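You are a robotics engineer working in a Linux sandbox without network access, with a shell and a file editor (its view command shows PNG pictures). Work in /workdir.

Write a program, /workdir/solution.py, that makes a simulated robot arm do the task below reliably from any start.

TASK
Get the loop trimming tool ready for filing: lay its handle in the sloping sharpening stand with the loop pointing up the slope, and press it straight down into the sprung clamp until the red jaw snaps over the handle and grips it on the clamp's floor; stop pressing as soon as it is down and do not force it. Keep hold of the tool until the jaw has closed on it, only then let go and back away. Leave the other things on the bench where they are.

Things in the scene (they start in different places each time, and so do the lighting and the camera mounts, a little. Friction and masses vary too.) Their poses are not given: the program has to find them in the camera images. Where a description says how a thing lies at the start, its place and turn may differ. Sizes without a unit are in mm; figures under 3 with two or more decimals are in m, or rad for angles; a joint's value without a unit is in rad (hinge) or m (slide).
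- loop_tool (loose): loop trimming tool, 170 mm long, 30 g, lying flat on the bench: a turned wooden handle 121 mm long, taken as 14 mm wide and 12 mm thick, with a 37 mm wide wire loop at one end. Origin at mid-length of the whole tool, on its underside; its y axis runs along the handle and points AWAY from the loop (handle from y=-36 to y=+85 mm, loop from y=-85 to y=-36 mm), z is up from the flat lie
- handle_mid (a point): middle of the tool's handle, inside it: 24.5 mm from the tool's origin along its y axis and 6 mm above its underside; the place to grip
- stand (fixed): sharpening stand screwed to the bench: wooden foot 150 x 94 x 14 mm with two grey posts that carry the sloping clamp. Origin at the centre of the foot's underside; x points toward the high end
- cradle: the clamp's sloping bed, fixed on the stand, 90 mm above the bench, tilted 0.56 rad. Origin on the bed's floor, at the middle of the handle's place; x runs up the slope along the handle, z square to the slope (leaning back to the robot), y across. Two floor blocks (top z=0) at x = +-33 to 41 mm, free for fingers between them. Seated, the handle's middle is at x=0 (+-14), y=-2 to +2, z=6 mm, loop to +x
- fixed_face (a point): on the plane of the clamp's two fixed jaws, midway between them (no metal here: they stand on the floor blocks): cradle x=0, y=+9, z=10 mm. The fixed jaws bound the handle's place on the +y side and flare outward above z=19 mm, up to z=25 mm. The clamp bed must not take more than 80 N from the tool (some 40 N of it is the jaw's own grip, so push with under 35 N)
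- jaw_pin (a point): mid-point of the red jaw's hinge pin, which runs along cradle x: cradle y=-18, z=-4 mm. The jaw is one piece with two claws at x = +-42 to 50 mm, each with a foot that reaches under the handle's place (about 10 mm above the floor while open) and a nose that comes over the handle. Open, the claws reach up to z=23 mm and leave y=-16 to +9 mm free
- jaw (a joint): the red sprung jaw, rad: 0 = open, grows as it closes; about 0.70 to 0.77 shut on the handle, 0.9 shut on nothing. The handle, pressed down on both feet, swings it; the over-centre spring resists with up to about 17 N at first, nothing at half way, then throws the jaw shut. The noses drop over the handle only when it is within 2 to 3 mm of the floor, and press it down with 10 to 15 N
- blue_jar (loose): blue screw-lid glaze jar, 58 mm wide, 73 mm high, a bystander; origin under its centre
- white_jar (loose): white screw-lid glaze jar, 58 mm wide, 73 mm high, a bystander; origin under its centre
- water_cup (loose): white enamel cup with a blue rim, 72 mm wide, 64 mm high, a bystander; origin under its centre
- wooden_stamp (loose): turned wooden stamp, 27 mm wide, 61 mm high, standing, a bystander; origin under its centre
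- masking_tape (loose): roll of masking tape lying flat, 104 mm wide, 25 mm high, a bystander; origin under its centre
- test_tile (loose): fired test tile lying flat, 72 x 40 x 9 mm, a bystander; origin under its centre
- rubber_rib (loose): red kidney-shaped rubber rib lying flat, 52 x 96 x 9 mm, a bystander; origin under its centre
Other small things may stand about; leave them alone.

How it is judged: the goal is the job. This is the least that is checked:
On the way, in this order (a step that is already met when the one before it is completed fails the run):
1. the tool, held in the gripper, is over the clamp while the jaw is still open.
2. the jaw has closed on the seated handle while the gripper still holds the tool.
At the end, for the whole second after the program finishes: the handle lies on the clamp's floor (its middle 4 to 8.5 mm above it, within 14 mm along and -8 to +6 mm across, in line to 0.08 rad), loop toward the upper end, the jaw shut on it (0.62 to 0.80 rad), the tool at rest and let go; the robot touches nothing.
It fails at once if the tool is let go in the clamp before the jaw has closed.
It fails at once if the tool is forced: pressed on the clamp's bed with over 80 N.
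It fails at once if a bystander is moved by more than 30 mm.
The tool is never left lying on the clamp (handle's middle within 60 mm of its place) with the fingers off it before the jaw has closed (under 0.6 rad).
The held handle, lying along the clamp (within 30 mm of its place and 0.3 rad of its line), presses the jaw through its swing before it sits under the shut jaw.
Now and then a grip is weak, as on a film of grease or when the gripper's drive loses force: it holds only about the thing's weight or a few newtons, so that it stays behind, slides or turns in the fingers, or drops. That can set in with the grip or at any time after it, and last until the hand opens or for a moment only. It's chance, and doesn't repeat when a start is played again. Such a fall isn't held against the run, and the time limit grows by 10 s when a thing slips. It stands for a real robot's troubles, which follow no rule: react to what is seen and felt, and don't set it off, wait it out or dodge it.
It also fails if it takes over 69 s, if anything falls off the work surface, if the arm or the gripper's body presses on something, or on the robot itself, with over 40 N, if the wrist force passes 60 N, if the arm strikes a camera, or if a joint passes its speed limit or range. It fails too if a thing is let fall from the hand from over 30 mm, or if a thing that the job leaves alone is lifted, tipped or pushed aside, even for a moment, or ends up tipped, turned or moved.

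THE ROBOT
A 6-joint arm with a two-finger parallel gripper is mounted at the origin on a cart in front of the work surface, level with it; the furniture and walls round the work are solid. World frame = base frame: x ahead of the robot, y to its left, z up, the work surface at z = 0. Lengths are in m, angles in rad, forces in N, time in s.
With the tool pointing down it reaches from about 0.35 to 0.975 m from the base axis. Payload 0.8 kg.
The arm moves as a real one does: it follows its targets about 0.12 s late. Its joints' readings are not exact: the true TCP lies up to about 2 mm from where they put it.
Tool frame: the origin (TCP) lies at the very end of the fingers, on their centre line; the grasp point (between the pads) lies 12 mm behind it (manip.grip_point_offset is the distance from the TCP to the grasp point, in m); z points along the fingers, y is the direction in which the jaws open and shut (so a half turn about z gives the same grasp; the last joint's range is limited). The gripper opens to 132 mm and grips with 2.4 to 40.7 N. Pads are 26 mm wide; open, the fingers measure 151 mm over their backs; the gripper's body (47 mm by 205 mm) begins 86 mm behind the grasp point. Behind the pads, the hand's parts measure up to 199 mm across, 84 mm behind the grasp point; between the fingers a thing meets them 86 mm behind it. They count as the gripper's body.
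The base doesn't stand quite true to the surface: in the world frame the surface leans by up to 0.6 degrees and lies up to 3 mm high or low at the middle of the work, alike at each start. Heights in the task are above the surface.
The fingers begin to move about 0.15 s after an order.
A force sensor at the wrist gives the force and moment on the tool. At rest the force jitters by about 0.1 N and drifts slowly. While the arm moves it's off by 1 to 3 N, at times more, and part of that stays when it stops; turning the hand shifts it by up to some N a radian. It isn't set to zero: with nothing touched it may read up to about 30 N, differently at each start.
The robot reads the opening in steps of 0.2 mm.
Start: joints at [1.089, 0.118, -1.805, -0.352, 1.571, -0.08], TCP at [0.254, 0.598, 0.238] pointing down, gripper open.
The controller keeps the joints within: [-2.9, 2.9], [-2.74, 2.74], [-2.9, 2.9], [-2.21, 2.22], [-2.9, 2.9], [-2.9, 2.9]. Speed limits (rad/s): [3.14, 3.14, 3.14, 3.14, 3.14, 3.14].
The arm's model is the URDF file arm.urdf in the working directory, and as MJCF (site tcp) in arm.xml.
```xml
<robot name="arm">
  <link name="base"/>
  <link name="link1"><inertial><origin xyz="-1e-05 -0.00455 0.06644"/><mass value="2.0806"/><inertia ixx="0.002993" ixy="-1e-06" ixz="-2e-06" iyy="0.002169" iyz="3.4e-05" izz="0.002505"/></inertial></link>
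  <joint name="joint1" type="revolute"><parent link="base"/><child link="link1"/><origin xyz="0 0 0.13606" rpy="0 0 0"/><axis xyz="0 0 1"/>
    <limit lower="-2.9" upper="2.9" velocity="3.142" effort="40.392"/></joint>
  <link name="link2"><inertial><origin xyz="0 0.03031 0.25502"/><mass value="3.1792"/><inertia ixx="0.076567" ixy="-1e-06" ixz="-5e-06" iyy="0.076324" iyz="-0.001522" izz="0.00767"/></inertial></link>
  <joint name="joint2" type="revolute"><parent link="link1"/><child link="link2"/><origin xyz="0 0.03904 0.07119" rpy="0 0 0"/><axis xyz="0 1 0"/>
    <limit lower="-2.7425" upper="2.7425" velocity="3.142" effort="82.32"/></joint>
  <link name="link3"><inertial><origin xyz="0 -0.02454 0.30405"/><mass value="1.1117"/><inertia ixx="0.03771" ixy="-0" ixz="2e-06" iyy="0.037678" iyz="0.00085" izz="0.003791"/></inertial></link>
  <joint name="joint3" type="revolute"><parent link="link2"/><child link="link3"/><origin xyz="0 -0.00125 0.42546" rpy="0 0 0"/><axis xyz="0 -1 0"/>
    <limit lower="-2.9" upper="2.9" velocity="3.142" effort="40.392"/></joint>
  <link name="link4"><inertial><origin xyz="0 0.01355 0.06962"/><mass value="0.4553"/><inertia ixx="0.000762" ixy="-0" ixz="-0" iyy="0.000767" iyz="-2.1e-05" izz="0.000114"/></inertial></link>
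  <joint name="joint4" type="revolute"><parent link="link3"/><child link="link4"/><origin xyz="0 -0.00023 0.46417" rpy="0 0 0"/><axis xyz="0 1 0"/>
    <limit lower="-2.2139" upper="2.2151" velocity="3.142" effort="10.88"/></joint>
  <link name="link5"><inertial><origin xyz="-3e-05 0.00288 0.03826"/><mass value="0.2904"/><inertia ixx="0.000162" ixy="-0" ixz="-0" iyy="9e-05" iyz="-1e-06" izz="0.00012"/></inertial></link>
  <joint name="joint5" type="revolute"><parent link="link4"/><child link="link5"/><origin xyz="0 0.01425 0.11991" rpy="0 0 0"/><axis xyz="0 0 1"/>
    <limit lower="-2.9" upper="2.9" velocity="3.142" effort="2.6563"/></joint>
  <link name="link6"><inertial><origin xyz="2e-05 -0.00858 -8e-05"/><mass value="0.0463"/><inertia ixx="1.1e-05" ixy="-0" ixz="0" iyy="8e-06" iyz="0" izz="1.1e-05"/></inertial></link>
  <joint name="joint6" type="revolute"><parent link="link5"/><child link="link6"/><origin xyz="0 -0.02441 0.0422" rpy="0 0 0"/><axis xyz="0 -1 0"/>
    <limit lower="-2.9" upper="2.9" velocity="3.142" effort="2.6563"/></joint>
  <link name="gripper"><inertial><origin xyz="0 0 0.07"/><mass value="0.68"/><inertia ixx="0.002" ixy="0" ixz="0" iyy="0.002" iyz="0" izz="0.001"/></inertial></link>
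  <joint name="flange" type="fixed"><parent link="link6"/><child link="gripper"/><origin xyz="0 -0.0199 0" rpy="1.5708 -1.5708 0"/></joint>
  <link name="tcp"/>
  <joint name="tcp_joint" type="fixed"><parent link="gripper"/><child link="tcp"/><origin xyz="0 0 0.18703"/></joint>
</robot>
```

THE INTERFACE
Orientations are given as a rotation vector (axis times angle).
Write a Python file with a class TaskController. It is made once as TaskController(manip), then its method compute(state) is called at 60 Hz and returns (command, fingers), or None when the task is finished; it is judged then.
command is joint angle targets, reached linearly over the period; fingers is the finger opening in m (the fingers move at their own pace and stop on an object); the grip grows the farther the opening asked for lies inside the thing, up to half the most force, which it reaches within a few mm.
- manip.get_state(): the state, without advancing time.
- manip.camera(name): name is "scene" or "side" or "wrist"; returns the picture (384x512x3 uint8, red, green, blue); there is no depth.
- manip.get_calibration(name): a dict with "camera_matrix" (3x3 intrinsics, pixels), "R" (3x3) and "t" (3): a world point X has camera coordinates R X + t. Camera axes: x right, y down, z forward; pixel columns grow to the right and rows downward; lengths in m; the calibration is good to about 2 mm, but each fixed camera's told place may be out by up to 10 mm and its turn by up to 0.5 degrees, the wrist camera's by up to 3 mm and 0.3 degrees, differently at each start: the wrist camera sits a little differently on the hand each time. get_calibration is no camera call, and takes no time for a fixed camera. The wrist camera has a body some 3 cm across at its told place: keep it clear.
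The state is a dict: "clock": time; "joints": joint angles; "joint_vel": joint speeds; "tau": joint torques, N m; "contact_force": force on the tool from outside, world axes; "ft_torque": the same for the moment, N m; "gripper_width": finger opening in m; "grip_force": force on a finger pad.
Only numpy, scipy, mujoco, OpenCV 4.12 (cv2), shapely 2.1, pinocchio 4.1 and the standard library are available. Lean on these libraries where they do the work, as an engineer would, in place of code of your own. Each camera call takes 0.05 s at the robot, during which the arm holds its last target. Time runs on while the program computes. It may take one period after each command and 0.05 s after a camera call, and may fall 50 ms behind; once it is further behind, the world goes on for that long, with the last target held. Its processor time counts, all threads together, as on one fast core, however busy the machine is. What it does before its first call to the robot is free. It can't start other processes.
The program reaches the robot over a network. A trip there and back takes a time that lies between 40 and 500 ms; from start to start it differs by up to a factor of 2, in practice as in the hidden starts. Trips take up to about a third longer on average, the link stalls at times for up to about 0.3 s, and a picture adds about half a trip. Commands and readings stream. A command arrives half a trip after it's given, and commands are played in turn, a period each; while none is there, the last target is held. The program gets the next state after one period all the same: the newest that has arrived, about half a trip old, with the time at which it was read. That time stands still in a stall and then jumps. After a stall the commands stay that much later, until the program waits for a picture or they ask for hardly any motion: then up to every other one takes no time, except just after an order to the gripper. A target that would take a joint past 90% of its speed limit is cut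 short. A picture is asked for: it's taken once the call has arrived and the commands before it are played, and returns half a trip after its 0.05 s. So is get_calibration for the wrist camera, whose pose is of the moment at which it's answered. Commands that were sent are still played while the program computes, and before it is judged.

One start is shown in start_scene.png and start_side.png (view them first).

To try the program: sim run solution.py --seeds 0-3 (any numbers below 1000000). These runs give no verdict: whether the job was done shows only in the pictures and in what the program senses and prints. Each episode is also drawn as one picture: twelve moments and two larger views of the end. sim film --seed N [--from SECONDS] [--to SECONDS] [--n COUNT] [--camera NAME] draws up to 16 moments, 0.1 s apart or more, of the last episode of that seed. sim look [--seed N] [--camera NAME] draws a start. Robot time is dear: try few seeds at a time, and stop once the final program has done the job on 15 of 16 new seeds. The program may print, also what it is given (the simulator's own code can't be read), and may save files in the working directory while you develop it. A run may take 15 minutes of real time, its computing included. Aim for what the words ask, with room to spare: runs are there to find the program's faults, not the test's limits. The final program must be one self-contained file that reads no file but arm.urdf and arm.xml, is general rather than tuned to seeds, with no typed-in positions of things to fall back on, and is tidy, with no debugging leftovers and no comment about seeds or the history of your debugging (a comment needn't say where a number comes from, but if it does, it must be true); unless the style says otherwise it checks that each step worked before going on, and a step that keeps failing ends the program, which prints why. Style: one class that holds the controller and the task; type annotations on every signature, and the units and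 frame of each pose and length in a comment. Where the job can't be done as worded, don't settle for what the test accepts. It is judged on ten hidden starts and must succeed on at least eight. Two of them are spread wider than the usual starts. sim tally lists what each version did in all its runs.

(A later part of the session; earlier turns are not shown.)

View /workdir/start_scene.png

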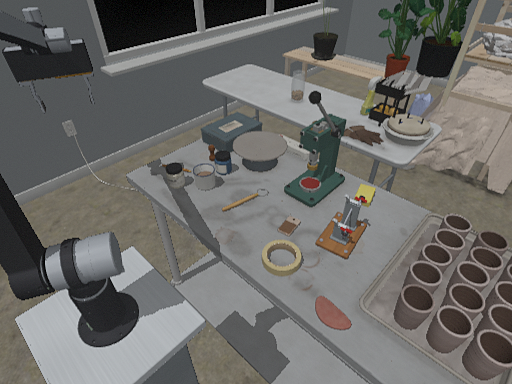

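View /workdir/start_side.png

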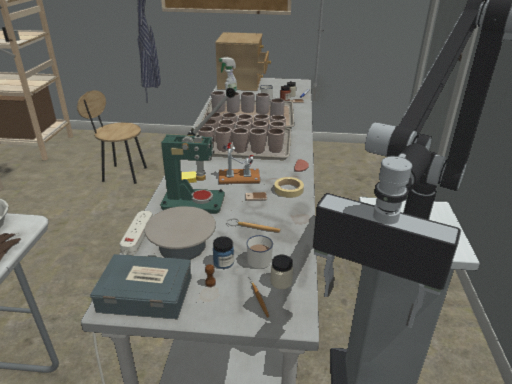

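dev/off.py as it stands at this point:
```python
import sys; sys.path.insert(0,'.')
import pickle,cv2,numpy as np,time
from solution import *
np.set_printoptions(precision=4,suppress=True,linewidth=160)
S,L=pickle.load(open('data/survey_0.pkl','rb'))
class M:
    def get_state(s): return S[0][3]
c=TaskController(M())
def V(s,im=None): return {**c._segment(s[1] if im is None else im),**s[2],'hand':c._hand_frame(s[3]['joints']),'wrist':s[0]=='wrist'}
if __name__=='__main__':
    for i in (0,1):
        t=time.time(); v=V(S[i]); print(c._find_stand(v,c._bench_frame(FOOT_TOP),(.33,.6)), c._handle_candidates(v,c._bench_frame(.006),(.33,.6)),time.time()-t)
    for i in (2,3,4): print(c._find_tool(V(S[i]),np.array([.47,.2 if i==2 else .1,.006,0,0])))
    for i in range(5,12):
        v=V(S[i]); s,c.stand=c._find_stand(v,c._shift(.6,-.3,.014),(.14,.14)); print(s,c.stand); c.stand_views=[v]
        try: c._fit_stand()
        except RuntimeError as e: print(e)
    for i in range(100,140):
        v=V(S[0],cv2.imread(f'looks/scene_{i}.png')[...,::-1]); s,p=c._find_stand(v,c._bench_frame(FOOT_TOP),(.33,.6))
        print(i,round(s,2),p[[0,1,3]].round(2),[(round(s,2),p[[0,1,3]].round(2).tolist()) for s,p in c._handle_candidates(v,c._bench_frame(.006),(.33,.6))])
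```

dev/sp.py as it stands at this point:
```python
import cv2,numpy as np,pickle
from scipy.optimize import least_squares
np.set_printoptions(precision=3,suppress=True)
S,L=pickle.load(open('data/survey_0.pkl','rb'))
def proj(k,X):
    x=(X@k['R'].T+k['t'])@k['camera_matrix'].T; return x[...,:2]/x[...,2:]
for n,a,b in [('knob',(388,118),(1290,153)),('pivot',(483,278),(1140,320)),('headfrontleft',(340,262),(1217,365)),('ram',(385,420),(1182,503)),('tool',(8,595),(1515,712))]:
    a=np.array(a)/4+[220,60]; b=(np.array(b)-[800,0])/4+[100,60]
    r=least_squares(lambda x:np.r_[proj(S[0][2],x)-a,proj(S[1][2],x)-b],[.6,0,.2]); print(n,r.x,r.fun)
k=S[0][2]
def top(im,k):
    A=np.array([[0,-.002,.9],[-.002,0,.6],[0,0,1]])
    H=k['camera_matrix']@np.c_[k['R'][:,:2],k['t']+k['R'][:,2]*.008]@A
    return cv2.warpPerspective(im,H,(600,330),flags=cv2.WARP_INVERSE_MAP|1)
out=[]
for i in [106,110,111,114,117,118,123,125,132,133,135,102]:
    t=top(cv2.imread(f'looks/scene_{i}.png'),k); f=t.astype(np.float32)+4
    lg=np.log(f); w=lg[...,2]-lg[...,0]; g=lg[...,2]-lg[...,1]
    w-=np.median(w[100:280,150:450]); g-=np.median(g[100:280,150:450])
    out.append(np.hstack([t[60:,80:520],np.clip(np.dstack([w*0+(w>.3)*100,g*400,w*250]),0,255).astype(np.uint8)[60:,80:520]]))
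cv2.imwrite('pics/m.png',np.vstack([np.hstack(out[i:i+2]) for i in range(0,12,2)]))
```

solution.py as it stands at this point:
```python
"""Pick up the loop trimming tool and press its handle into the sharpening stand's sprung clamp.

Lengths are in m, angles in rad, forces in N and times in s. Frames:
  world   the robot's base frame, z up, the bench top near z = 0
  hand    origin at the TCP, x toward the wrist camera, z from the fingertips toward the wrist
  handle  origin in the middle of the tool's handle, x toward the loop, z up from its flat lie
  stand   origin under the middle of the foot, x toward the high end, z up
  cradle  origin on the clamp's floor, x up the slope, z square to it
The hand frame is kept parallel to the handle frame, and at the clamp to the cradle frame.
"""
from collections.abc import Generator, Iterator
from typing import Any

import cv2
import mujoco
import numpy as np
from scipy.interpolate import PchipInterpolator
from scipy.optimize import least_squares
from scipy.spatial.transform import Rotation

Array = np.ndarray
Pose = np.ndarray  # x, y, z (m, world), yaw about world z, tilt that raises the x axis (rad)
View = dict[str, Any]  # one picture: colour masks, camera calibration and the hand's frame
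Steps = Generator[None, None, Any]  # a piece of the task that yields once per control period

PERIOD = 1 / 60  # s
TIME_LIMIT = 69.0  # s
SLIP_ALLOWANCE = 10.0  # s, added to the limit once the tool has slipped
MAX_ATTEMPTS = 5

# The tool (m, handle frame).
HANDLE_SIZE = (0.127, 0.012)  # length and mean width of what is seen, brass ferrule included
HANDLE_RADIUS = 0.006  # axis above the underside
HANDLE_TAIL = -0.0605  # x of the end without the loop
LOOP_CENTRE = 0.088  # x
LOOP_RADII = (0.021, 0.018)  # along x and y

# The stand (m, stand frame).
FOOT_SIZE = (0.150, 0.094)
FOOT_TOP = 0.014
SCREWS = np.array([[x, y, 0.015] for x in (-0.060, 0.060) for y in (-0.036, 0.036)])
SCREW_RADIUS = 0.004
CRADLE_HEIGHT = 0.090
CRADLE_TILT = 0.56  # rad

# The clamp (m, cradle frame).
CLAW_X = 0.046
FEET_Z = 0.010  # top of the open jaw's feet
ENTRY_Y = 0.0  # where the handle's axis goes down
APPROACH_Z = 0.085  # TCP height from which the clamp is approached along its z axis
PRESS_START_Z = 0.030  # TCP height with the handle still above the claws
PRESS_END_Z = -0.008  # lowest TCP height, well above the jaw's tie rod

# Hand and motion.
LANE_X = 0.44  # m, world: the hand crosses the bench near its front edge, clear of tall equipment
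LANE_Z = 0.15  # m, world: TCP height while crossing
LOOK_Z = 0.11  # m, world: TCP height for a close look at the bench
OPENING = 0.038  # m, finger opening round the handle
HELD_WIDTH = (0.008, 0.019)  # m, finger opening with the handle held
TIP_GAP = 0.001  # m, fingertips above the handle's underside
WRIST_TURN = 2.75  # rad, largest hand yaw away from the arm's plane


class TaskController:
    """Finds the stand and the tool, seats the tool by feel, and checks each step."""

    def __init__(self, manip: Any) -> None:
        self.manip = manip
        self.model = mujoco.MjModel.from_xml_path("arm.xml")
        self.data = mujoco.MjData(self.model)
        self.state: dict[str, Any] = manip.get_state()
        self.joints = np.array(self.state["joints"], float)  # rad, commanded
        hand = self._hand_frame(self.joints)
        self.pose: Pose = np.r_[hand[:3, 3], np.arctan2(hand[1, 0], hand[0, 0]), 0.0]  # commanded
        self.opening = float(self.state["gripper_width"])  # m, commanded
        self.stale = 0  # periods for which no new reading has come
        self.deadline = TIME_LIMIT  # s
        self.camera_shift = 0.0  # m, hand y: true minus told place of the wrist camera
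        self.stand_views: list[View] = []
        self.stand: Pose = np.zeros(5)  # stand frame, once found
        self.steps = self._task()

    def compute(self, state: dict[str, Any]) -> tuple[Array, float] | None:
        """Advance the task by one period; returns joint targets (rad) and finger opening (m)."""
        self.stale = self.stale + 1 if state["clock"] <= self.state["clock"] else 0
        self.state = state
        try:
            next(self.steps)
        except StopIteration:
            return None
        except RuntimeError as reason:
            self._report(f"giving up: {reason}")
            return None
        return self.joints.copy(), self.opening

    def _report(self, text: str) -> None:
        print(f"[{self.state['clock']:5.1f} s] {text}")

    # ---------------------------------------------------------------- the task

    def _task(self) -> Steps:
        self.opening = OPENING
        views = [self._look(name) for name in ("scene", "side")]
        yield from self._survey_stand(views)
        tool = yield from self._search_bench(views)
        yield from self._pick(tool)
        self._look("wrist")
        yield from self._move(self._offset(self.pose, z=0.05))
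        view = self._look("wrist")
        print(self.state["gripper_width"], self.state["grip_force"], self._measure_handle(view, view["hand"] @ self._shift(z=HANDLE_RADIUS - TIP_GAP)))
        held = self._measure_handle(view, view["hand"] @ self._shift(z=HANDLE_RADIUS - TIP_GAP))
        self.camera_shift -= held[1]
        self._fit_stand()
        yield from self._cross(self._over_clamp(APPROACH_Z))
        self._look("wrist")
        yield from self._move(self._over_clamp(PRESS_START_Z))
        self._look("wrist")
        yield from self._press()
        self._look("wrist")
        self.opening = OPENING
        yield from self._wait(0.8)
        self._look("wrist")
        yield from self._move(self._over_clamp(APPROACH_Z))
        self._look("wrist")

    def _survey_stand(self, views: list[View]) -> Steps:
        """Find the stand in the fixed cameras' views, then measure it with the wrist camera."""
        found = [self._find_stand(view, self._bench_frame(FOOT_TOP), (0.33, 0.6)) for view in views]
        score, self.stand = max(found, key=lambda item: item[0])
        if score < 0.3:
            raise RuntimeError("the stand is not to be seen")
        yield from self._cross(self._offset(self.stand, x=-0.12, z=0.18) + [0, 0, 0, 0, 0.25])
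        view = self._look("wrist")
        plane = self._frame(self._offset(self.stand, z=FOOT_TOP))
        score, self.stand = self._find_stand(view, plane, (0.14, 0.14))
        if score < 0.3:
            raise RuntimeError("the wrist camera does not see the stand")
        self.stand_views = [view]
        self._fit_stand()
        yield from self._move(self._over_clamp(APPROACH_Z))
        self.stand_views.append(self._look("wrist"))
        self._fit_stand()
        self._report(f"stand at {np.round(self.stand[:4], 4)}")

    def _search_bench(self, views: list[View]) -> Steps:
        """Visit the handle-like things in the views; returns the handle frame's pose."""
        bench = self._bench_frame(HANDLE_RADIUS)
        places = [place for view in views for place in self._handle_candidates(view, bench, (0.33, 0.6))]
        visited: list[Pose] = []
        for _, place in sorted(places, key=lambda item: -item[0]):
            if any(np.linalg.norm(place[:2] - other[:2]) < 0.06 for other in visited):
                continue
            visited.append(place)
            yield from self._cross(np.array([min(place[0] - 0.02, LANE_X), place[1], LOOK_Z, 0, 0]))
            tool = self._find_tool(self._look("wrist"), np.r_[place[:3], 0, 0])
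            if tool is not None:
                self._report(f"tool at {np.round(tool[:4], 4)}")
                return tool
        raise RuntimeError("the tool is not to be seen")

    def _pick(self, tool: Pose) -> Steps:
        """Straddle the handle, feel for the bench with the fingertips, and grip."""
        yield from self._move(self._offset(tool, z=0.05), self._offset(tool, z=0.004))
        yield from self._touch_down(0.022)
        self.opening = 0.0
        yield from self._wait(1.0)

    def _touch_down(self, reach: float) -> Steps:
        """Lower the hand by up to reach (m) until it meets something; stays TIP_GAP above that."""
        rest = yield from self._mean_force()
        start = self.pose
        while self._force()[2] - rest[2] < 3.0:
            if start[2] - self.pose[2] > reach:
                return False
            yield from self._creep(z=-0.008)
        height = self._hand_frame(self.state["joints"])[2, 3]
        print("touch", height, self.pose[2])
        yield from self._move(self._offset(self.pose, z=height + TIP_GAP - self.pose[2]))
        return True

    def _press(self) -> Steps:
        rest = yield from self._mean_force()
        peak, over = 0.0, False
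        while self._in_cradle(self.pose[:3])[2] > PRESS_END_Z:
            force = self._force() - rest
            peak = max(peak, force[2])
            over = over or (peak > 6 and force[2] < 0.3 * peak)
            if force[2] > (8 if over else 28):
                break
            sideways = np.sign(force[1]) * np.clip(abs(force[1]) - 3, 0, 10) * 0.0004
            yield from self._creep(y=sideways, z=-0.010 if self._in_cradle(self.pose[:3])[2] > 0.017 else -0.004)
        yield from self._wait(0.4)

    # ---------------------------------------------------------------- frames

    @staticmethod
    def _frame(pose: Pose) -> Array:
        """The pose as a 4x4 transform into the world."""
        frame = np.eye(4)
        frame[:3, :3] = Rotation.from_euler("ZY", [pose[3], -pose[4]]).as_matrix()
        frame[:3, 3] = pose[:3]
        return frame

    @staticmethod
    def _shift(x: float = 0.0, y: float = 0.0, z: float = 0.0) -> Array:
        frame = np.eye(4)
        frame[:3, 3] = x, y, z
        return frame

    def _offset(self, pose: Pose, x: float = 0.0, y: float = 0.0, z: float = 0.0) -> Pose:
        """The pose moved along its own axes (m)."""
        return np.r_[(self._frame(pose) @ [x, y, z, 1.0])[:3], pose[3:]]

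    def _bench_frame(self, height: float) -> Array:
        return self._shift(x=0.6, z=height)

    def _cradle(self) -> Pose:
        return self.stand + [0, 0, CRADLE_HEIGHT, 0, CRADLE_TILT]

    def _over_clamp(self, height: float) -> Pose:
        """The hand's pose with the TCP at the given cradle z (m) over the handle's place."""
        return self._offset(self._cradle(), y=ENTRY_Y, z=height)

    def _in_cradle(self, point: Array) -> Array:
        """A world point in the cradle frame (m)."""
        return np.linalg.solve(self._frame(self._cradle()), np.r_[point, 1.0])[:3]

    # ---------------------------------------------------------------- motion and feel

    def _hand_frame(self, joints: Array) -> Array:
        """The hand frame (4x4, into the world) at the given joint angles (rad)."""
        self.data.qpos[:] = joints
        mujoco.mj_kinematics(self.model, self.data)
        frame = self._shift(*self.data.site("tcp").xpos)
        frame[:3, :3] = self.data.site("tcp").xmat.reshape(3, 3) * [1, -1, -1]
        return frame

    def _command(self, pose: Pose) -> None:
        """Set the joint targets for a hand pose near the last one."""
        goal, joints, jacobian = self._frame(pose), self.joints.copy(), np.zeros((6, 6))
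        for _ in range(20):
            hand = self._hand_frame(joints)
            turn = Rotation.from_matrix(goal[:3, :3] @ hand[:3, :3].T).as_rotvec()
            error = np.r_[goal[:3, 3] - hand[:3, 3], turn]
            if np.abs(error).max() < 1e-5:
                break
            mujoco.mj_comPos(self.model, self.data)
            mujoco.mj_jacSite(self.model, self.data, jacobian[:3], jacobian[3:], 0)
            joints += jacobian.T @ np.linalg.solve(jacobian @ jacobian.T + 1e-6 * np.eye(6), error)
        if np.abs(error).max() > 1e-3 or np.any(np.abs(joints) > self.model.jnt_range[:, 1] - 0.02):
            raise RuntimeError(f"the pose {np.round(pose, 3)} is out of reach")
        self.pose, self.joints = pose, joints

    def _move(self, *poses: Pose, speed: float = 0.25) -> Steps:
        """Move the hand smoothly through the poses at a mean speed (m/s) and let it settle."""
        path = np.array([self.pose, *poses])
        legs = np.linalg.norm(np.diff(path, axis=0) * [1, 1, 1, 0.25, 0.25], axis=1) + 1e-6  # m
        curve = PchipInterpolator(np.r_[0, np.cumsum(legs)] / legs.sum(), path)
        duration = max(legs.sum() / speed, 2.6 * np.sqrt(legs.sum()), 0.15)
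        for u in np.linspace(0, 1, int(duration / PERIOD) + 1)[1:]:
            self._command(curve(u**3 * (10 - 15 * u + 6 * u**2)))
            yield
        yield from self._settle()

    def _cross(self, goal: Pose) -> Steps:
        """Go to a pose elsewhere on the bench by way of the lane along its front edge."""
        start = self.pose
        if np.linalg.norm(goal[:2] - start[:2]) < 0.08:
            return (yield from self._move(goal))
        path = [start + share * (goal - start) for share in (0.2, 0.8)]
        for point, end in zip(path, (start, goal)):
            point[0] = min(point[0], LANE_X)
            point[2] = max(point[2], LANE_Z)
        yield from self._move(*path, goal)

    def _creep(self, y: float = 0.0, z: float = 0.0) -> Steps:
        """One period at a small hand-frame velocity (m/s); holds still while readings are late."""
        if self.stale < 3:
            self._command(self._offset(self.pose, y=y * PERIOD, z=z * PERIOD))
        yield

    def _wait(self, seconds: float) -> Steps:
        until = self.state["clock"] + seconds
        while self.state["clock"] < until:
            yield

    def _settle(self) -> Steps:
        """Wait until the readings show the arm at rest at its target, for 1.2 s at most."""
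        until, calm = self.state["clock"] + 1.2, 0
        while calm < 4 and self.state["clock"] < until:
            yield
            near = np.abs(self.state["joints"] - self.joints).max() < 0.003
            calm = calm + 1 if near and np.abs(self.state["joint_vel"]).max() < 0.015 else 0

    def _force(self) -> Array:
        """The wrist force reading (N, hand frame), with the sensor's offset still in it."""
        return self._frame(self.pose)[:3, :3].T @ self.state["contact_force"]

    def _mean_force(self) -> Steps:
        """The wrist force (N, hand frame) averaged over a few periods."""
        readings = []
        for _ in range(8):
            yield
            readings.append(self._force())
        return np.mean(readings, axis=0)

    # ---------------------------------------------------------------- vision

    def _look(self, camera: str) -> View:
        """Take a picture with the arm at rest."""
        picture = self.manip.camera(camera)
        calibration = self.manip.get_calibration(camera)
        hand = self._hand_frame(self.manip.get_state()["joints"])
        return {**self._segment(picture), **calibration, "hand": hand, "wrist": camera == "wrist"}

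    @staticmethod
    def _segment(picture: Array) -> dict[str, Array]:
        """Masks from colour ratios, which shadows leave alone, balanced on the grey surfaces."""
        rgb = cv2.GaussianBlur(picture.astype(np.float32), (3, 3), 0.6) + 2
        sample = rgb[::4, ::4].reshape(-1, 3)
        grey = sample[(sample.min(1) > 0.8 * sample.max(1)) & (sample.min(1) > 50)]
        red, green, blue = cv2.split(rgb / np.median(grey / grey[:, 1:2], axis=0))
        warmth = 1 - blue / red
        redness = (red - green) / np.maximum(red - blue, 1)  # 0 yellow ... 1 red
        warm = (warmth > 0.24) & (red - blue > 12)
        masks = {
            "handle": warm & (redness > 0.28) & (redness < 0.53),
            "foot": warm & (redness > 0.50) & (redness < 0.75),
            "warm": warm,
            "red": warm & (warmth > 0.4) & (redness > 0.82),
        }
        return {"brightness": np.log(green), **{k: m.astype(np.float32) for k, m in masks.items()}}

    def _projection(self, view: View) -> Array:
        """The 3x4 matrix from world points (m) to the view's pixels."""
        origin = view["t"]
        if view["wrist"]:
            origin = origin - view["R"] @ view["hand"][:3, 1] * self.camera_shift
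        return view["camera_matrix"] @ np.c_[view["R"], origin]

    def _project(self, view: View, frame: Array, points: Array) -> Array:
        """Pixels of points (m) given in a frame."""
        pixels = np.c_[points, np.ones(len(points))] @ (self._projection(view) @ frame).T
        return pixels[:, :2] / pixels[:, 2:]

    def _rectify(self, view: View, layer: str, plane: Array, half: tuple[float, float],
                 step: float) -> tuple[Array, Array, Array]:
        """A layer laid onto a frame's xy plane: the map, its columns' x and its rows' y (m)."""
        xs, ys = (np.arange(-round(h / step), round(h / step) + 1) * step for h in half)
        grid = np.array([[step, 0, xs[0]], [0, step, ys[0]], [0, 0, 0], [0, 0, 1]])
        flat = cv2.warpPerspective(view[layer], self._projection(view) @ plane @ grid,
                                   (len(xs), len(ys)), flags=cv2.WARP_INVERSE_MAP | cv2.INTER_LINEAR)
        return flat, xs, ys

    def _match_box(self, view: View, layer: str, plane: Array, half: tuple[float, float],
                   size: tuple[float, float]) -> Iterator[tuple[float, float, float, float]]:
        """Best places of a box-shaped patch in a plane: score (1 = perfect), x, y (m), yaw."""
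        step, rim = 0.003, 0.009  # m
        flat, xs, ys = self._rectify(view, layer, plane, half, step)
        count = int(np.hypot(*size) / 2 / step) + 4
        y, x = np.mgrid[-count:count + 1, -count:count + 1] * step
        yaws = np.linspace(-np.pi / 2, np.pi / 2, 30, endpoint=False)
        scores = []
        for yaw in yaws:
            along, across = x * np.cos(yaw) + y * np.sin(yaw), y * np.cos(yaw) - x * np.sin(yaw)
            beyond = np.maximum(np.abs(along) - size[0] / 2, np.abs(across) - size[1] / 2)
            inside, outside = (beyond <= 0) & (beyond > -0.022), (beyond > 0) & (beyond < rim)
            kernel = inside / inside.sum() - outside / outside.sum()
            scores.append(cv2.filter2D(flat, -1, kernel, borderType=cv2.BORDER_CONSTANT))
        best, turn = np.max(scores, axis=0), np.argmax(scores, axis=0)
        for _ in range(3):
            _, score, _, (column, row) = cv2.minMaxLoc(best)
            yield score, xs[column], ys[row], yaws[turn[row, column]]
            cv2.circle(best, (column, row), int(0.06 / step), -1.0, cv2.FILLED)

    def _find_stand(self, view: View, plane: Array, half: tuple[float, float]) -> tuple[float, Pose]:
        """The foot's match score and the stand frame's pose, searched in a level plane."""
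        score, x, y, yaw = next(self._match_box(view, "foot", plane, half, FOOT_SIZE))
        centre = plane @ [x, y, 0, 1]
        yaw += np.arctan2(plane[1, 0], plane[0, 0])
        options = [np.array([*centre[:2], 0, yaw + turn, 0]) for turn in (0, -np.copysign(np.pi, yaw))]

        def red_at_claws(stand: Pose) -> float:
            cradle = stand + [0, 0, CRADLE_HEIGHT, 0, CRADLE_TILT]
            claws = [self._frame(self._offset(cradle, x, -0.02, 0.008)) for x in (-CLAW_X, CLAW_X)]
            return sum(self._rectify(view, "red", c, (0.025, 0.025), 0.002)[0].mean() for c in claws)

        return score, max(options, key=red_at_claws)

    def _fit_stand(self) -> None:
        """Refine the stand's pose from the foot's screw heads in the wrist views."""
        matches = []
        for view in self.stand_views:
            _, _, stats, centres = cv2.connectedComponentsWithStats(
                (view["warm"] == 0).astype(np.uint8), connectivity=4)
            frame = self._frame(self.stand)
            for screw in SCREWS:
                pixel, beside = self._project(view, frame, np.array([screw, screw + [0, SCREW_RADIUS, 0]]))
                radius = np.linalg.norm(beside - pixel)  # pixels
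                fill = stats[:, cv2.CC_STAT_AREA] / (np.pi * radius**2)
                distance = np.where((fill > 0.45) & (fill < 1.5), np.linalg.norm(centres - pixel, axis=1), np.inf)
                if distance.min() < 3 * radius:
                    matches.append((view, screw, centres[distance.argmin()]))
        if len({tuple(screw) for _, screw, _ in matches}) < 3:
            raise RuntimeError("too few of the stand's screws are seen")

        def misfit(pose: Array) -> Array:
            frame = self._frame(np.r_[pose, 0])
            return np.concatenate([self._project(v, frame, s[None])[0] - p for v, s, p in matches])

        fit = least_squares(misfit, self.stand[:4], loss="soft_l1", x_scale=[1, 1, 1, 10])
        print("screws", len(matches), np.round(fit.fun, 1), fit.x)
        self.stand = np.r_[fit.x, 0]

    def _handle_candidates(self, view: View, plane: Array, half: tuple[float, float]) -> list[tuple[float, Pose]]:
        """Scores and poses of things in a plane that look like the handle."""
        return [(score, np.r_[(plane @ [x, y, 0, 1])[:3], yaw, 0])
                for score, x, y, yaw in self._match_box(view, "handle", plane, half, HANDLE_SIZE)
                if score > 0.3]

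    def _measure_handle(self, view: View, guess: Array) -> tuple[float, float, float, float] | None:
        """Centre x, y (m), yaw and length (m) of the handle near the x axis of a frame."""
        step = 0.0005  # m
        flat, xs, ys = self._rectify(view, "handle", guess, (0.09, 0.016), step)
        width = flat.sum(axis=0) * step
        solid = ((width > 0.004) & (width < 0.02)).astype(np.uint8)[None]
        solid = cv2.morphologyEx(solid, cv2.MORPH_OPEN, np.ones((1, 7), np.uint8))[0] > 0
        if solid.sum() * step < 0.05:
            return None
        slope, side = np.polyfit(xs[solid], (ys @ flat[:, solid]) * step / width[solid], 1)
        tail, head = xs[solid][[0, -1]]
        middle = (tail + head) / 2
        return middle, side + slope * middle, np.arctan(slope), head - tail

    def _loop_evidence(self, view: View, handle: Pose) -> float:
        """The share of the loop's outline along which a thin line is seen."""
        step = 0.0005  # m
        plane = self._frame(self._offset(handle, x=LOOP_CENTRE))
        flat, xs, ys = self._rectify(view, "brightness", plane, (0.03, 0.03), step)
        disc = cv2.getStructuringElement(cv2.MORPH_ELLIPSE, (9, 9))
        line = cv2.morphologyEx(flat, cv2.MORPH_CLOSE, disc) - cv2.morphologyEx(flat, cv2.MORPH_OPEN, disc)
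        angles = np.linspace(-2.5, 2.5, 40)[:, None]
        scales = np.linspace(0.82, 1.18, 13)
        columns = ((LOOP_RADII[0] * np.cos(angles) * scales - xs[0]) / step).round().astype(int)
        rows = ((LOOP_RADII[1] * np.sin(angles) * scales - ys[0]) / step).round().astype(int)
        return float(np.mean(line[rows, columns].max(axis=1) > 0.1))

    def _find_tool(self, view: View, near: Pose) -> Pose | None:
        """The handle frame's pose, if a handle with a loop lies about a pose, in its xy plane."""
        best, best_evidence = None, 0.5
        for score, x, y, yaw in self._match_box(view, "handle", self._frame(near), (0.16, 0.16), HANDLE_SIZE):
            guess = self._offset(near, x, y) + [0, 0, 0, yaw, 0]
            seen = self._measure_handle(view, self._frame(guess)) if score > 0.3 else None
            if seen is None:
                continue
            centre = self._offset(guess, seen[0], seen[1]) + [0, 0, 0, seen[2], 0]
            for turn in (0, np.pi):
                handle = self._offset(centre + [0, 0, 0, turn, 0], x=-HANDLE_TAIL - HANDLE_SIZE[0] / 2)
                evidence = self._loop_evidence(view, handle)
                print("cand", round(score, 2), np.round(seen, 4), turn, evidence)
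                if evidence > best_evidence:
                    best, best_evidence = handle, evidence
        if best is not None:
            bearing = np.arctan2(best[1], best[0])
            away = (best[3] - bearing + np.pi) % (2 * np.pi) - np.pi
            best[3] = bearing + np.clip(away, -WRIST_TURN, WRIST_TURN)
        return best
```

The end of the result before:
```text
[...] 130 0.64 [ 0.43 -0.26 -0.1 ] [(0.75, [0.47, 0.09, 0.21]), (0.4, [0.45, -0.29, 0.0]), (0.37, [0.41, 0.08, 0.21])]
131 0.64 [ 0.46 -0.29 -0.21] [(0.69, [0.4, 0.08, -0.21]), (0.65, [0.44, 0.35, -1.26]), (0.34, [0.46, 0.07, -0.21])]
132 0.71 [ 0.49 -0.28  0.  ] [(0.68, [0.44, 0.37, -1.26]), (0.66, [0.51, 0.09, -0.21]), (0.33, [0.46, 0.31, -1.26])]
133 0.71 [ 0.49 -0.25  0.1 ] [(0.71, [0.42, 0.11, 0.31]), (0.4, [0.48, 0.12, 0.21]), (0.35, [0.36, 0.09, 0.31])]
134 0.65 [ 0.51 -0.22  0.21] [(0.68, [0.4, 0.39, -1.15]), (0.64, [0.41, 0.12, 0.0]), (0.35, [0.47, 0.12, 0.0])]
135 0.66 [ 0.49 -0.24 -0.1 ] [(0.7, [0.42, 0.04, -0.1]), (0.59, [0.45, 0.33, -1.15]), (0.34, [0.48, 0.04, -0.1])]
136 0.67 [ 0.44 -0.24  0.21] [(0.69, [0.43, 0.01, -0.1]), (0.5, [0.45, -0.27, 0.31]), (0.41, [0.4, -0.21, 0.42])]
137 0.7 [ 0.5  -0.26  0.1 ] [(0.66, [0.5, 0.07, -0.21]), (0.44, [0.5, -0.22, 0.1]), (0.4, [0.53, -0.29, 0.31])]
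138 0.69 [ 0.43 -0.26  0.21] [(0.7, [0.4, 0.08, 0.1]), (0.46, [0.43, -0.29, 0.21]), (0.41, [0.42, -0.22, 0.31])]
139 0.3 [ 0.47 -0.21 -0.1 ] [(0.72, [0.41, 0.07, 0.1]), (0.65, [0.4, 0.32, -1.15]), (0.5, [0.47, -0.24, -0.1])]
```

```bash
cd /workdir; cat > dev/o2.py <<'E'
exec(open('dev/off.py').read().split("if __name__")[0])
out=[]
for i in (5,6,8):
    v=V(S[i]); out.append(np.dstack([v['warm'],v['foot'],v['handle']])*255)
cv2.imwrite('pics/m.png',np.hstack(out))
def ch(im):
    rgb=cv2.GaussianBlur(im.astype(np.float32),(3,3),.6)+2; sample=rgb[::4,::4].reshape(-1,3)
    grey=sample[(sample.min(1)>0.8*sample.max(1))&(sample.min(1)>50)]; wb=np.median(grey/grey[:,1:2],axis=0)
    r,g,b=cv2.split(rgb/wb); return 1-b/r,(r-g)/np.maximum(r-b,1),wb
for i in list(range(100,140,2))+[113,139]:
    im=cv2.imread(f'looks/scene_{i}.png')[...,::-1]; v=V(S[0],im); v['w'],v['h'],wb=ch(im)
    s,p=c._find_stand(v,c._bench_frame(FOOT_TOP),(.33,.6)); o=[]
    cands=c._handle_candidates(v,c._bench_frame(.006),(.33,.6))
    t=[q for s,q in cands if -.05<q[1]<.22][:1]; n=[q for s,q in cands if q[1]>.28][:1]
    for P,half in [(p+[0,0,.014,0,0],(.07,.045))]+[(q,(.05,.003)) for q in t+n]:
        w=c._rectify(v,'w',c._frame(P),half,.002)[0]; h=c._rectify(v,'h',c._frame(P),half,.002)[0]; m=w>.25
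        o.append(f'w{np.median(w[m]):.2f} h{np.median(h[m]):.2f}')
    print(i,wb.round(2),o)
E
python dev/o2.py
```

View /workdir/pics/m.png

```text
100 [1.03 1.   0.97] ['w0.59 h0.52', 'w0.48 h0.42', 'w0.54 h0.50']
102 [1.01 1.   0.99] ['w0.57 h0.51', 'w0.46 h0.42', 'w0.57 h0.49']
104 [1.01 1.   0.99] ['w0.56 h0.56', 'w0.46 h0.41', 'w0.59 h0.48']
106 [1.02 1.   0.99] ['w0.58 h0.51', 'w0.47 h0.42']
108 [1.01 1.   0.98] ['w0.58 h0.51', 'w0.48 h0.42', 'w0.58 h0.49']
110 [1.02 1.   0.98] ['w0.56 h0.53', 'w0.47 h0.42', 'w0.53 h0.49']
112 [1.01 1.   0.98] ['w0.50 h0.54', 'w0.44 h0.42', 'w0.54 h0.49']
114 [1.02 1.   0.98] ['w0.58 h0.52', 'w0.46 h0.40', 'w0.59 h0.48']
116 [1.01 1.   0.97] ['w0.58 h0.50', 'w0.47 h0.41']
118 [1.01 1.   0.99] ['w0.52 h0.53', 'w0.42 h0.42', 'w0.47 h0.50']
120 [1.01 1.   0.99] ['w0.58 h0.51', 'w0.47 h0.41', 'w0.59 h0.48']
122 [1.02 1.   0.98] ['w0.57 h0.52', 'w0.47 h0.41', 'w0.47 h0.49']
124 [1.03 1.   0.97] ['w0.57 h0.51', 'w0.46 h0.39', 'w0.58 h0.48']
126 [1.01 1.   0.98] ['w0.51 h0.53', 'w0.42 h0.42', 'w0.49 h0.50']
128 [1.   1.   0.98] ['w0.57 h0.50', 'w0.46 h0.41', 'w0.56 h0.48']
130 [1. 1. 1.] ['w0.51 h0.52', 'w0.40 h0.42']
132 [1.02 1.   0.96] ['w0.57 h0.54', 'w0.48 h0.41', 'w0.61 h0.48']
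134 [1.03 1.   0.97] ['w0.60 h0.54', 'w0.48 h0.41', 'w0.62 h0.48']
136 [1.01 1.   0.99] ['w0.58 h0.52', 'w0.47 h0.41']
138 [1.02 1.   0.99] ['w0.55 h0.53', 'w0.45 h0.41']
113 [1.   1.   0.99] ['w0.59 h0.50', 'w0.47 h0.41']
139 [1.01 1.   0.99] ['w0.57 h0.50', 'w0.47 h0.41', 'w0.58 h0.48']
[ WARN:0@0.271] global loadsave.cpp:1063 imwrite_ Unsupported depth image for selected encoder is fallbacked to CV_8U.
```

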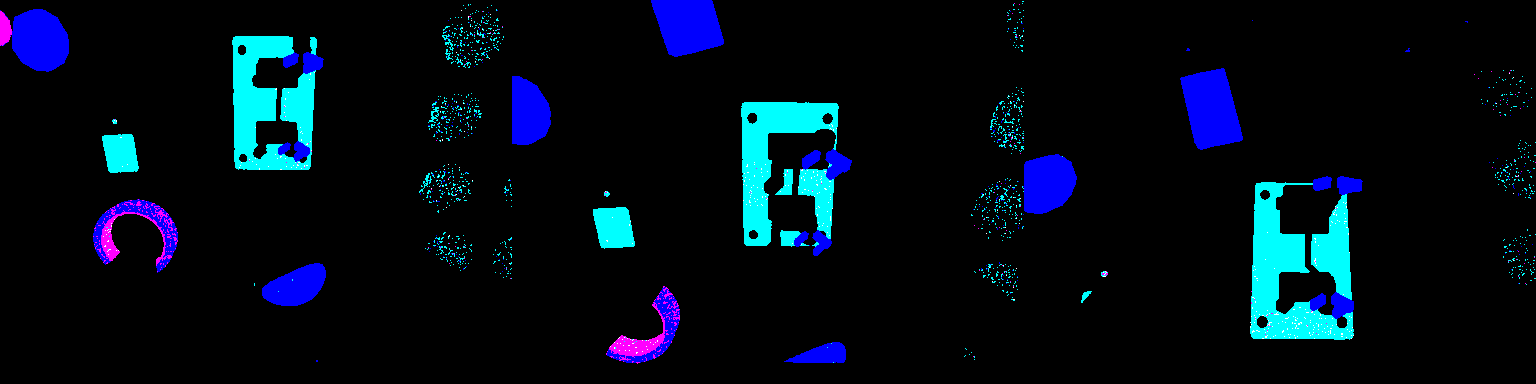

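```bash
cd /workdir; sed -i 's/^SCREW_RADIUS = 0.004/SCREW_RADIUS = 0.0047/; s/(redness < 0.53)/(redness < 0.465)/; s/(redness > 0.50) \& (redness < 0.75)/(redness > 0.46) \& (redness < 0.72)/; s/^HANDLE_SIZE = (0.127/HANDLE_SIZE = (0.133/; s/^LOOP_CENTRE = 0.088/LOOP_CENTRE = 0.091/; s/^LOOP_RADII = (0.021/LOOP_RADII = (0.020/' solution.py
python dev/off.py | cut -c1-150 | grep -v "^cand 0.[34]"
cat > dev/logged.py <<'E'
import pickle, os, numpy as np, sys
ns={}
exec(compile(open('/workdir/solution.py').read(),'solution','exec'),ns)
class Spy:
    def __init__(s,m): s.m=m; s.shots=[]; s.grip_point_offset=m.grip_point_offset
    def get_state(s):
        st=s.m.get_state()
        if s.shots and s.shots[-1][3] is None: s.shots[-1][3]=st
        return st
    def camera(s,n):
        im=s.m.camera(n); s.shots.append([n,im,None,None]); return im
    def get_calibration(s,n):
        k=s.m.get_calibration(n); s.shots[-1][2]=k; return k
class TaskController(ns['TaskController']):
    def __init__(s,m):
        s.spy=Spy(m); s.log=[]; super().__init__(s.spy)
    def compute(s,st):
        try: r=s.hook(st)
        except Exception:
            s.dump(); raise
        s.log.append((st,s.pose.copy(),s.opening))
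        if r is None: s.dump()
        return r
    def hook(s,st): return super().compute(st)
    def dump(s):
        import hashlib
        n='data/run_%s.pkl'%hashlib.md5(s.spy.shots[0][2]['t'].tobytes()).hexdigest()[:4]
        pickle.dump((s.spy.shots,s.log,s.stand,s.camera_shift),open(n,'wb')); print(n)
E
cat > dev/show.py <<'E'
import sys; sys.path.insert(0,'.')
import pickle,cv2,numpy as np
from solution import *
np.set_printoptions(precision=1,suppress=True,linewidth=160)
def load(n):
    S,L,stand,sh=pickle.load(open(f'data/run_{n}.pkl','rb'))
    class M:
        def get_state(s): return S[0][3]
    c=TaskController(M()); c.stand=stand; c.camera_shift=sh
    return S,L,c,lambda i:{**c._segment(S[i][1]),**S[i][2],'hand':c._hand_frame(S[i][3]['joints']),'wrist':S[i][0]=='wrist'}
if __name__=='__main__':
    S,L,c,V=load(sys.argv[1])
    im=[cv2.putText(s[1][...,::-1].copy(),f"{i} t={s[3]['clock']:.1f}",(5,375),0,.6,(0,255,255),1) for i,s in enumerate(S) if s[0]=='wrist']
    while len(im)%4: im.append(im[0]*0)
    cv2.imwrite('pics/m.png',np.vstack([np.hstack(im[i:i+4]) for i in range(0,len(im),4)]))
    if len(sys.argv)>2:
        t0,t1,k=map(float,sys.argv[2:5]); f0=None
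        for st,p,o in [l for l in L if t0<=l[0]['clock']<=t1][::int(k)]:
            h=c._hand_frame(st['joints']); f=h[:3,:3].T@st['contact_force']; f0=f if f0 is None else f0
            print(f"{st['clock']:.2f}",c._in_cradle(p[:3])*1e3,c._in_cradle(h[:3,3])*1e3,f"z {p[2]*1e3:.1f} {h[2,3]*1e3:.1f} F",f-f0,f"w {st['gripper_width']*1e3:.1f} g {st['grip_force']:.1f}")
E
sim run dev/logged.py --seeds 1
```

```text
(0.6198880672454834, array([ 0.606, -0.306,  0.   ,  0.   ,  0.   ])) [(0.7329171895980835, array([0.474, 0.087, 0.006, 0.   , 0.   ])), (0.3382002711
(0.554781973361969, array([ 0.603, -0.255,  0.   ,  0.   ,  0.   ])) [(0.36957287788391113, array([ 0.483 , -0.102 ,  0.006 , -1.5708,  0.    ])), (0.
cand 0.65 [0.0008 0.0013 0.0227 0.1315] 0 0.95
cand 0.65 [0.0008 0.0013 0.0227 0.1315] 3.141592653589793 0.1
[0.4618 0.0811 0.006  0.0227 0.    ]
cand 0.66 [-0.0003 -0.0009  0.0193  0.1335] 0 1.0
cand 0.66 [-0.0003 -0.0009  0.0193  0.1335] 3.141592653589793 0.05
[0.4608 0.0809 0.006  0.0193 0.    ]
cand 0.69 [ 0.0015 -0.0012  0.0162  0.133 ] 0 0.675
cand 0.69 [ 0.0015 -0.0012  0.0162  0.133 ] 3.141592653589793 0.0
[0.4625 0.0807 0.006  0.0162 0.    ]
0.7661754488945007 [ 0.609 -0.303  0.     0.     0.   ]
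screws 3 [-0.2 -0.6 -0.1  0.8  0.3 -0.1] [ 0.6094 -0.3038  0.0049 -0.0074]
0.6483268737792969 [ 0.609 -0.303  0.     0.     0.   ]
screws 3 [-0.   0.1 -0.2 -0.   0.2 -0.1] [ 0.6094 -0.3045  0.0019 -0.0086]
0.6769163012504578 [ 0.609 -0.303  0.     0.     0.   ]
screws 3 [ 0. -0. -0. -0.  0.  0.] [ 0.6088 -0.3041  0.001  -0.0039]
0.6686375141143799 [ 0.612 -0.303  0.     0.     0.   ]
screws 3 [ 0.1 -0.1 -0.1  0.   0.   0. ] [ 0.6093 -0.3044  0.0008 -0.0045]
0.7484211921691895 [ 0.612 -0.306  0.     0.     0.   ]
screws 3 [ 0.1 -0.  -0.1 -0.  -0.   0.1] [ 0.6106 -0.3055  0.0006 -0.0041]
0.7034553289413452 [ 0.609 -0.303  0.     0.     0.   ]
screws 3 [ 0.1  0.  -0.1 -0.1 -0.   0.1] [ 0.6086 -0.303   0.0006 -0.005 ]
0.7673434019088745 [ 0.606 -0.303  0.     0.     0.   ]
screws 4 [ 0.1 -0.  -0.1 -0.1  0.1  0.  -0.1  0.1] [ 0.6096 -0.3034  0.0004 -0.0015]
100 0.66 [ 0.56 -0.28  0.21] [(0.75, [0.5, 0.11, 0.21]), (0.4, [0.43, 0.1, 0.21]), (0.39, [0.55, 0.12, 0.21])]
101 0.61 [ 0.5  -0.2  -0.31] [(0.65, [0.48, 0.11, -0.31]), (0.31, [0.54, 0.09, -0.31])]
102 0.72 [ 0.5  -0.28  0.1 ] [(0.66, [0.42, 0.1, -0.21]), (0.33, [0.48, 0.09, -0.1]), (0.31, [0.36, 0.1, -0.21])]
103 0.63 [ 0.57 -0.24 -0.21] [(0.69, [0.44, 0.1, 0.1]), (0.36, [0.5, 0.1, 0.1]), (0.35, [0.38, 0.09, 0.1])]
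104 0.67 [ 0.53 -0.27 -0.21] [(0.67, [0.42, 0.07, -0.1]), (0.33, [0.48, 0.06, -0.1]), (0.32, [0.36, 0.07, -0.1])]
105 0.7 [ 0.47 -0.24  0.  ] [(0.69, [0.47, 0.11, 0.0]), (0.34, [0.53, 0.11, 0.1]), (0.31, [0.41, 0.1, 0.1])]
106 0.61 [ 0.45 -0.29  0.1 ] [(0.67, [0.45, 0.1, 0.1]), (0.36, [0.51, 0.11, 0.1]), (0.35, [0.39, 0.1, 0.1])]
107 0.65 [ 0.5  -0.25  0.21] [(0.64, [0.46, 0.12, -0.31]), (0.31, [0.4, 0.14, -0.31]), (0.3, [0.52, 0.1, -0.21])]
108 0.63 [ 0.48 -0.22  0.31] [(0.67, [0.45, 0.16, 0.21]), (0.36, [0.51, 0.17, 0.21]), (0.35, [0.39, 0.14, 0.21])]
109 0.64 [ 0.53 -0.29 -0.1 ] [(0.73, [0.44, 0.0, -0.1]), (0.36, [0.5, -0.01, -0.1]), (0.33, [0.38, 0.01, -0.1])]
110 0.65 [ 0.49 -0.2   0.  ] [(0.7, [0.51, 0.05, 0.0]), (0.32, [0.45, 0.04, 0.0]), (0.3, [0.57, 0.04, -0.1])]
111 0.7 [ 0.44 -0.3   0.1 ] [(0.7, [0.46, 0.0, 0.31]), (0.37, [0.52, 0.02, 0.21]), (0.36, [0.4, -0.02, 0.31])]
112 0.64 [ 0.46 -0.23 -0.31] [(0.73, [0.44, 0.04, -0.21]), (0.36, [0.5, 0.03, -0.21]), (0.33, [0.38, 0.05, -0.21])]
113 0.7 [ 0.47 -0.32 -0.21] [(0.68, [0.42, 0.1, 0.1]), (0.33, [0.36, 0.09, 0.1]), (0.32, [0.48, 0.1, 0.1])]
114 0.63 [ 0.48 -0.32 -0.31] [(0.73, [0.53, 0.1, 0.21]), (0.37, [0.59, 0.12, 0.21]), (0.36, [0.47, 0.09, 0.21])]
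115 0.71 [ 0.56 -0.3   0.21] [(0.76, [0.45, 0.05, 0.31]), (0.38, [0.39, 0.03, 0.31]), (0.34, [0.51, 0.07, 0.31])]
116 0.68 [ 0.49 -0.28  0.  ] [(0.64, [0.45, 0.11, -0.31]), (0.32, [0.51, 0.1, -0.21])]
117 0.63 [ 0.48 -0.32 -0.1 ] [(0.69, [0.45, 0.07, 0.0]), (0.34, [0.51, 0.08, 0.1]), (0.3, [0.39, 0.07, 0.1])]
118 0.73 [ 0.5  -0.25  0.1 ] [(0.79, [0.4, 0.14, 0.63]), (0.38, [0.34, 0.1, 0.63]), (0.38, [0.45, 0.17, 0.63])]
119 0.65 [ 0.52 -0.31 -0.21] [(0.68, [0.39, 0.04, -0.52]), (0.33, [0.45, 0.01, -0.52]), (0.3, [0.34, 0.07, -0.52])]
120 0.71 [ 0.52 -0.25  0.1 ] [(0.73, [0.39, 0.06, -0.21]), (0.34, [0.45, 0.05, -0.21]), (0.33, [0.33, 0.07, -0.21])]
121 0.72 [ 0.5  -0.3   0.31] [(0.68, [0.45, 0.05, -0.31]), (0.31, [0.51, 0.04, -0.31])]
122 0.66 [ 0.47 -0.27 -0.1 ] [(0.7, [0.43, 0.04, -0.31]), (0.33, [0.37, 0.05, -0.31]), (0.32, [0.49, 0.02, -0.21])]
123 0.66 [ 0.52 -0.27 -0.21] [(0.71, [0.45, 0.04, 0.63]), (0.41, [0.39, 0.01, 0.52]), (0.35, [0.5, 0.08, 0.52])]
124 0.61 [ 0.56 -0.23  0.  ] [(0.7, [0.43, 0.03, -0.1]), (0.34, [0.49, 0.03, -0.1]), (0.31, [0.37, 0.04, -0.1])]
125 0.68 [ 0.57 -0.21  0.  ] [(0.78, [0.44, 0.01, 0.1]), (0.4, [0.5, 0.01, 0.1]), (0.38, [0.38, 0.0, 0.1])]
126 0.67 [ 0.55 -0.27  0.21] [(0.75, [0.37, 0.11, 0.1]), (0.36, [0.43, 0.12, 0.1]), (0.36, [0.31, 0.11, 0.1])]
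127 0.7 [ 0.52 -0.32  0.1 ] [(0.7, [0.38, 0.07, 0.21]), (0.38, [0.32, 0.05, 0.21]), (0.33, [0.44, 0.08, 0.21])]
128 0.66 [ 0.49 -0.26 -0.21] [(0.78, [0.39, 0.09, 0.52]), (0.39, [0.33, 0.06, 0.52]), (0.38, [0.44, 0.12, 0.52])]
129 0.56 [ 0.56 -0.28 -0.31] [(0.75, [0.39, 0.15, 0.31]), (0.4, [0.33, 0.14, 0.31]), (0.36, [0.45, 0.17, 0.31])]
130 0.65 [ 0.43 -0.26 -0.1 ] [(0.68, [0.47, 0.09, 0.21]), (0.36, [0.53, 0.1, 0.21]), (0.34, [0.41, 0.08, 0.1])]
131 0.64 [ 0.46 -0.29 -0.21] [(0.71, [0.4, 0.08, -0.21]), (0.34, [0.46, 0.07, -0.21]), (0.32, [0.34, 0.1, -0.21])]
132 0.71 [ 0.49 -0.28  0.  ] [(0.67, [0.51, 0.09, -0.21]), (0.32, [0.57, 0.08, -0.21]), (0.31, [0.45, 0.1, -0.1])]
133 0.71 [ 0.49 -0.25  0.1 ] [(0.72, [0.42, 0.11, 0.31]), (0.37, [0.48, 0.12, 0.21]), (0.36, [0.36, 0.09, 0.31])]
134 0.64 [ 0.51 -0.22  0.21] [(0.72, [0.41, 0.12, 0.0]), (0.34, [0.48, 0.12, 0.0]), (0.31, [0.35, 0.12, 0.0])]
135 0.66 [ 0.49 -0.24 -0.1 ] [(0.72, [0.42, 0.05, -0.1]), (0.37, [0.36, 0.05, -0.1]), (0.34, [0.48, 0.04, -0.21])]
136 0.67 [ 0.44 -0.24  0.21] [(0.73, [0.43, 0.01, -0.1]), (0.36, [0.49, 0.0, -0.1]), (0.34, [0.37, 0.02, -0.1])]
137 0.7 [ 0.5  -0.26  0.1 ] [(0.67, [0.5, 0.07, -0.21]), (0.33, [0.44, 0.08, -0.1]), (0.33, [0.56, 0.06, -0.21])]
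138 0.69 [ 0.43 -0.26  0.21] [(0.67, [0.4, 0.08, 0.1]), (0.35, [0.46, 0.08, 0.1]), (0.31, [0.34, 0.08, 0.1])]
139 0.66 [ 0.48 -0.21 -0.1 ] [(0.71, [0.42, 0.07, 0.1]), (0.37, [0.36, 0.07, 0.1]), (0.32, [0.48, 0.08, 0.1])]
seed 1: ran (18.11 s, 0.58 s of it while the program computed)
  peaks (forces smoothed over 0.04 s; joint_speed as a share of its limit): {'wrist_N': 2.81, 'joint_speed': 0.45}
  printed:
    screws 4 [ 0.1  0.  -0.1 -0.1 -0.1  0.1 -0.  -0.1] [ 0.54286739 -0.29306817  0.00095316  0.19916745]
    screws 4 [ 0.1  0.  -0.1 -0.1 -0.1  0.1 -0.  -0.1] [ 0.54286739 -0.29306817  0.00095316  0.19916745]
    [  6.3 s] stand at [ 0.5429 -0.2931  0.001   0.1992]
    cand 0.5 [ 0.0118 -0.001  -0.017   0.1125] 0 0.0
    cand 0.5 [ 0.0118 -0.001  -0.017   0.1125] 3.141592653589793 0.025
    cand 0.3 [-0.041  -0.0024  0.0876  0.098 ] 0 0.0
    cand 0.3 [-0.041  -0.0024  0.0876  0.098 ] 3.141592653589793 0.05
    cand 0.52 [ 0.0103 -0.001  -0.0174  0.1155] 0 0.0
    cand 0.52 [ 0.0103 -0.001  -0.0174  0.1155] 3.141592653589793 0.05
    cand 0.5 [ 0.0128 -0.0009 -0.0148  0.1105] 0 0.0
    cand 0.5 [ 0.0128 -0.0009 -0.0148  0.1105] 3.141592653589793 0.05
    [ 16.4 s] giving up: the tool is not to be seen
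    data/run_f53f.pkl
seed 1 drawn, picture: /workdir/pics/film_3_1.png
1 run
```

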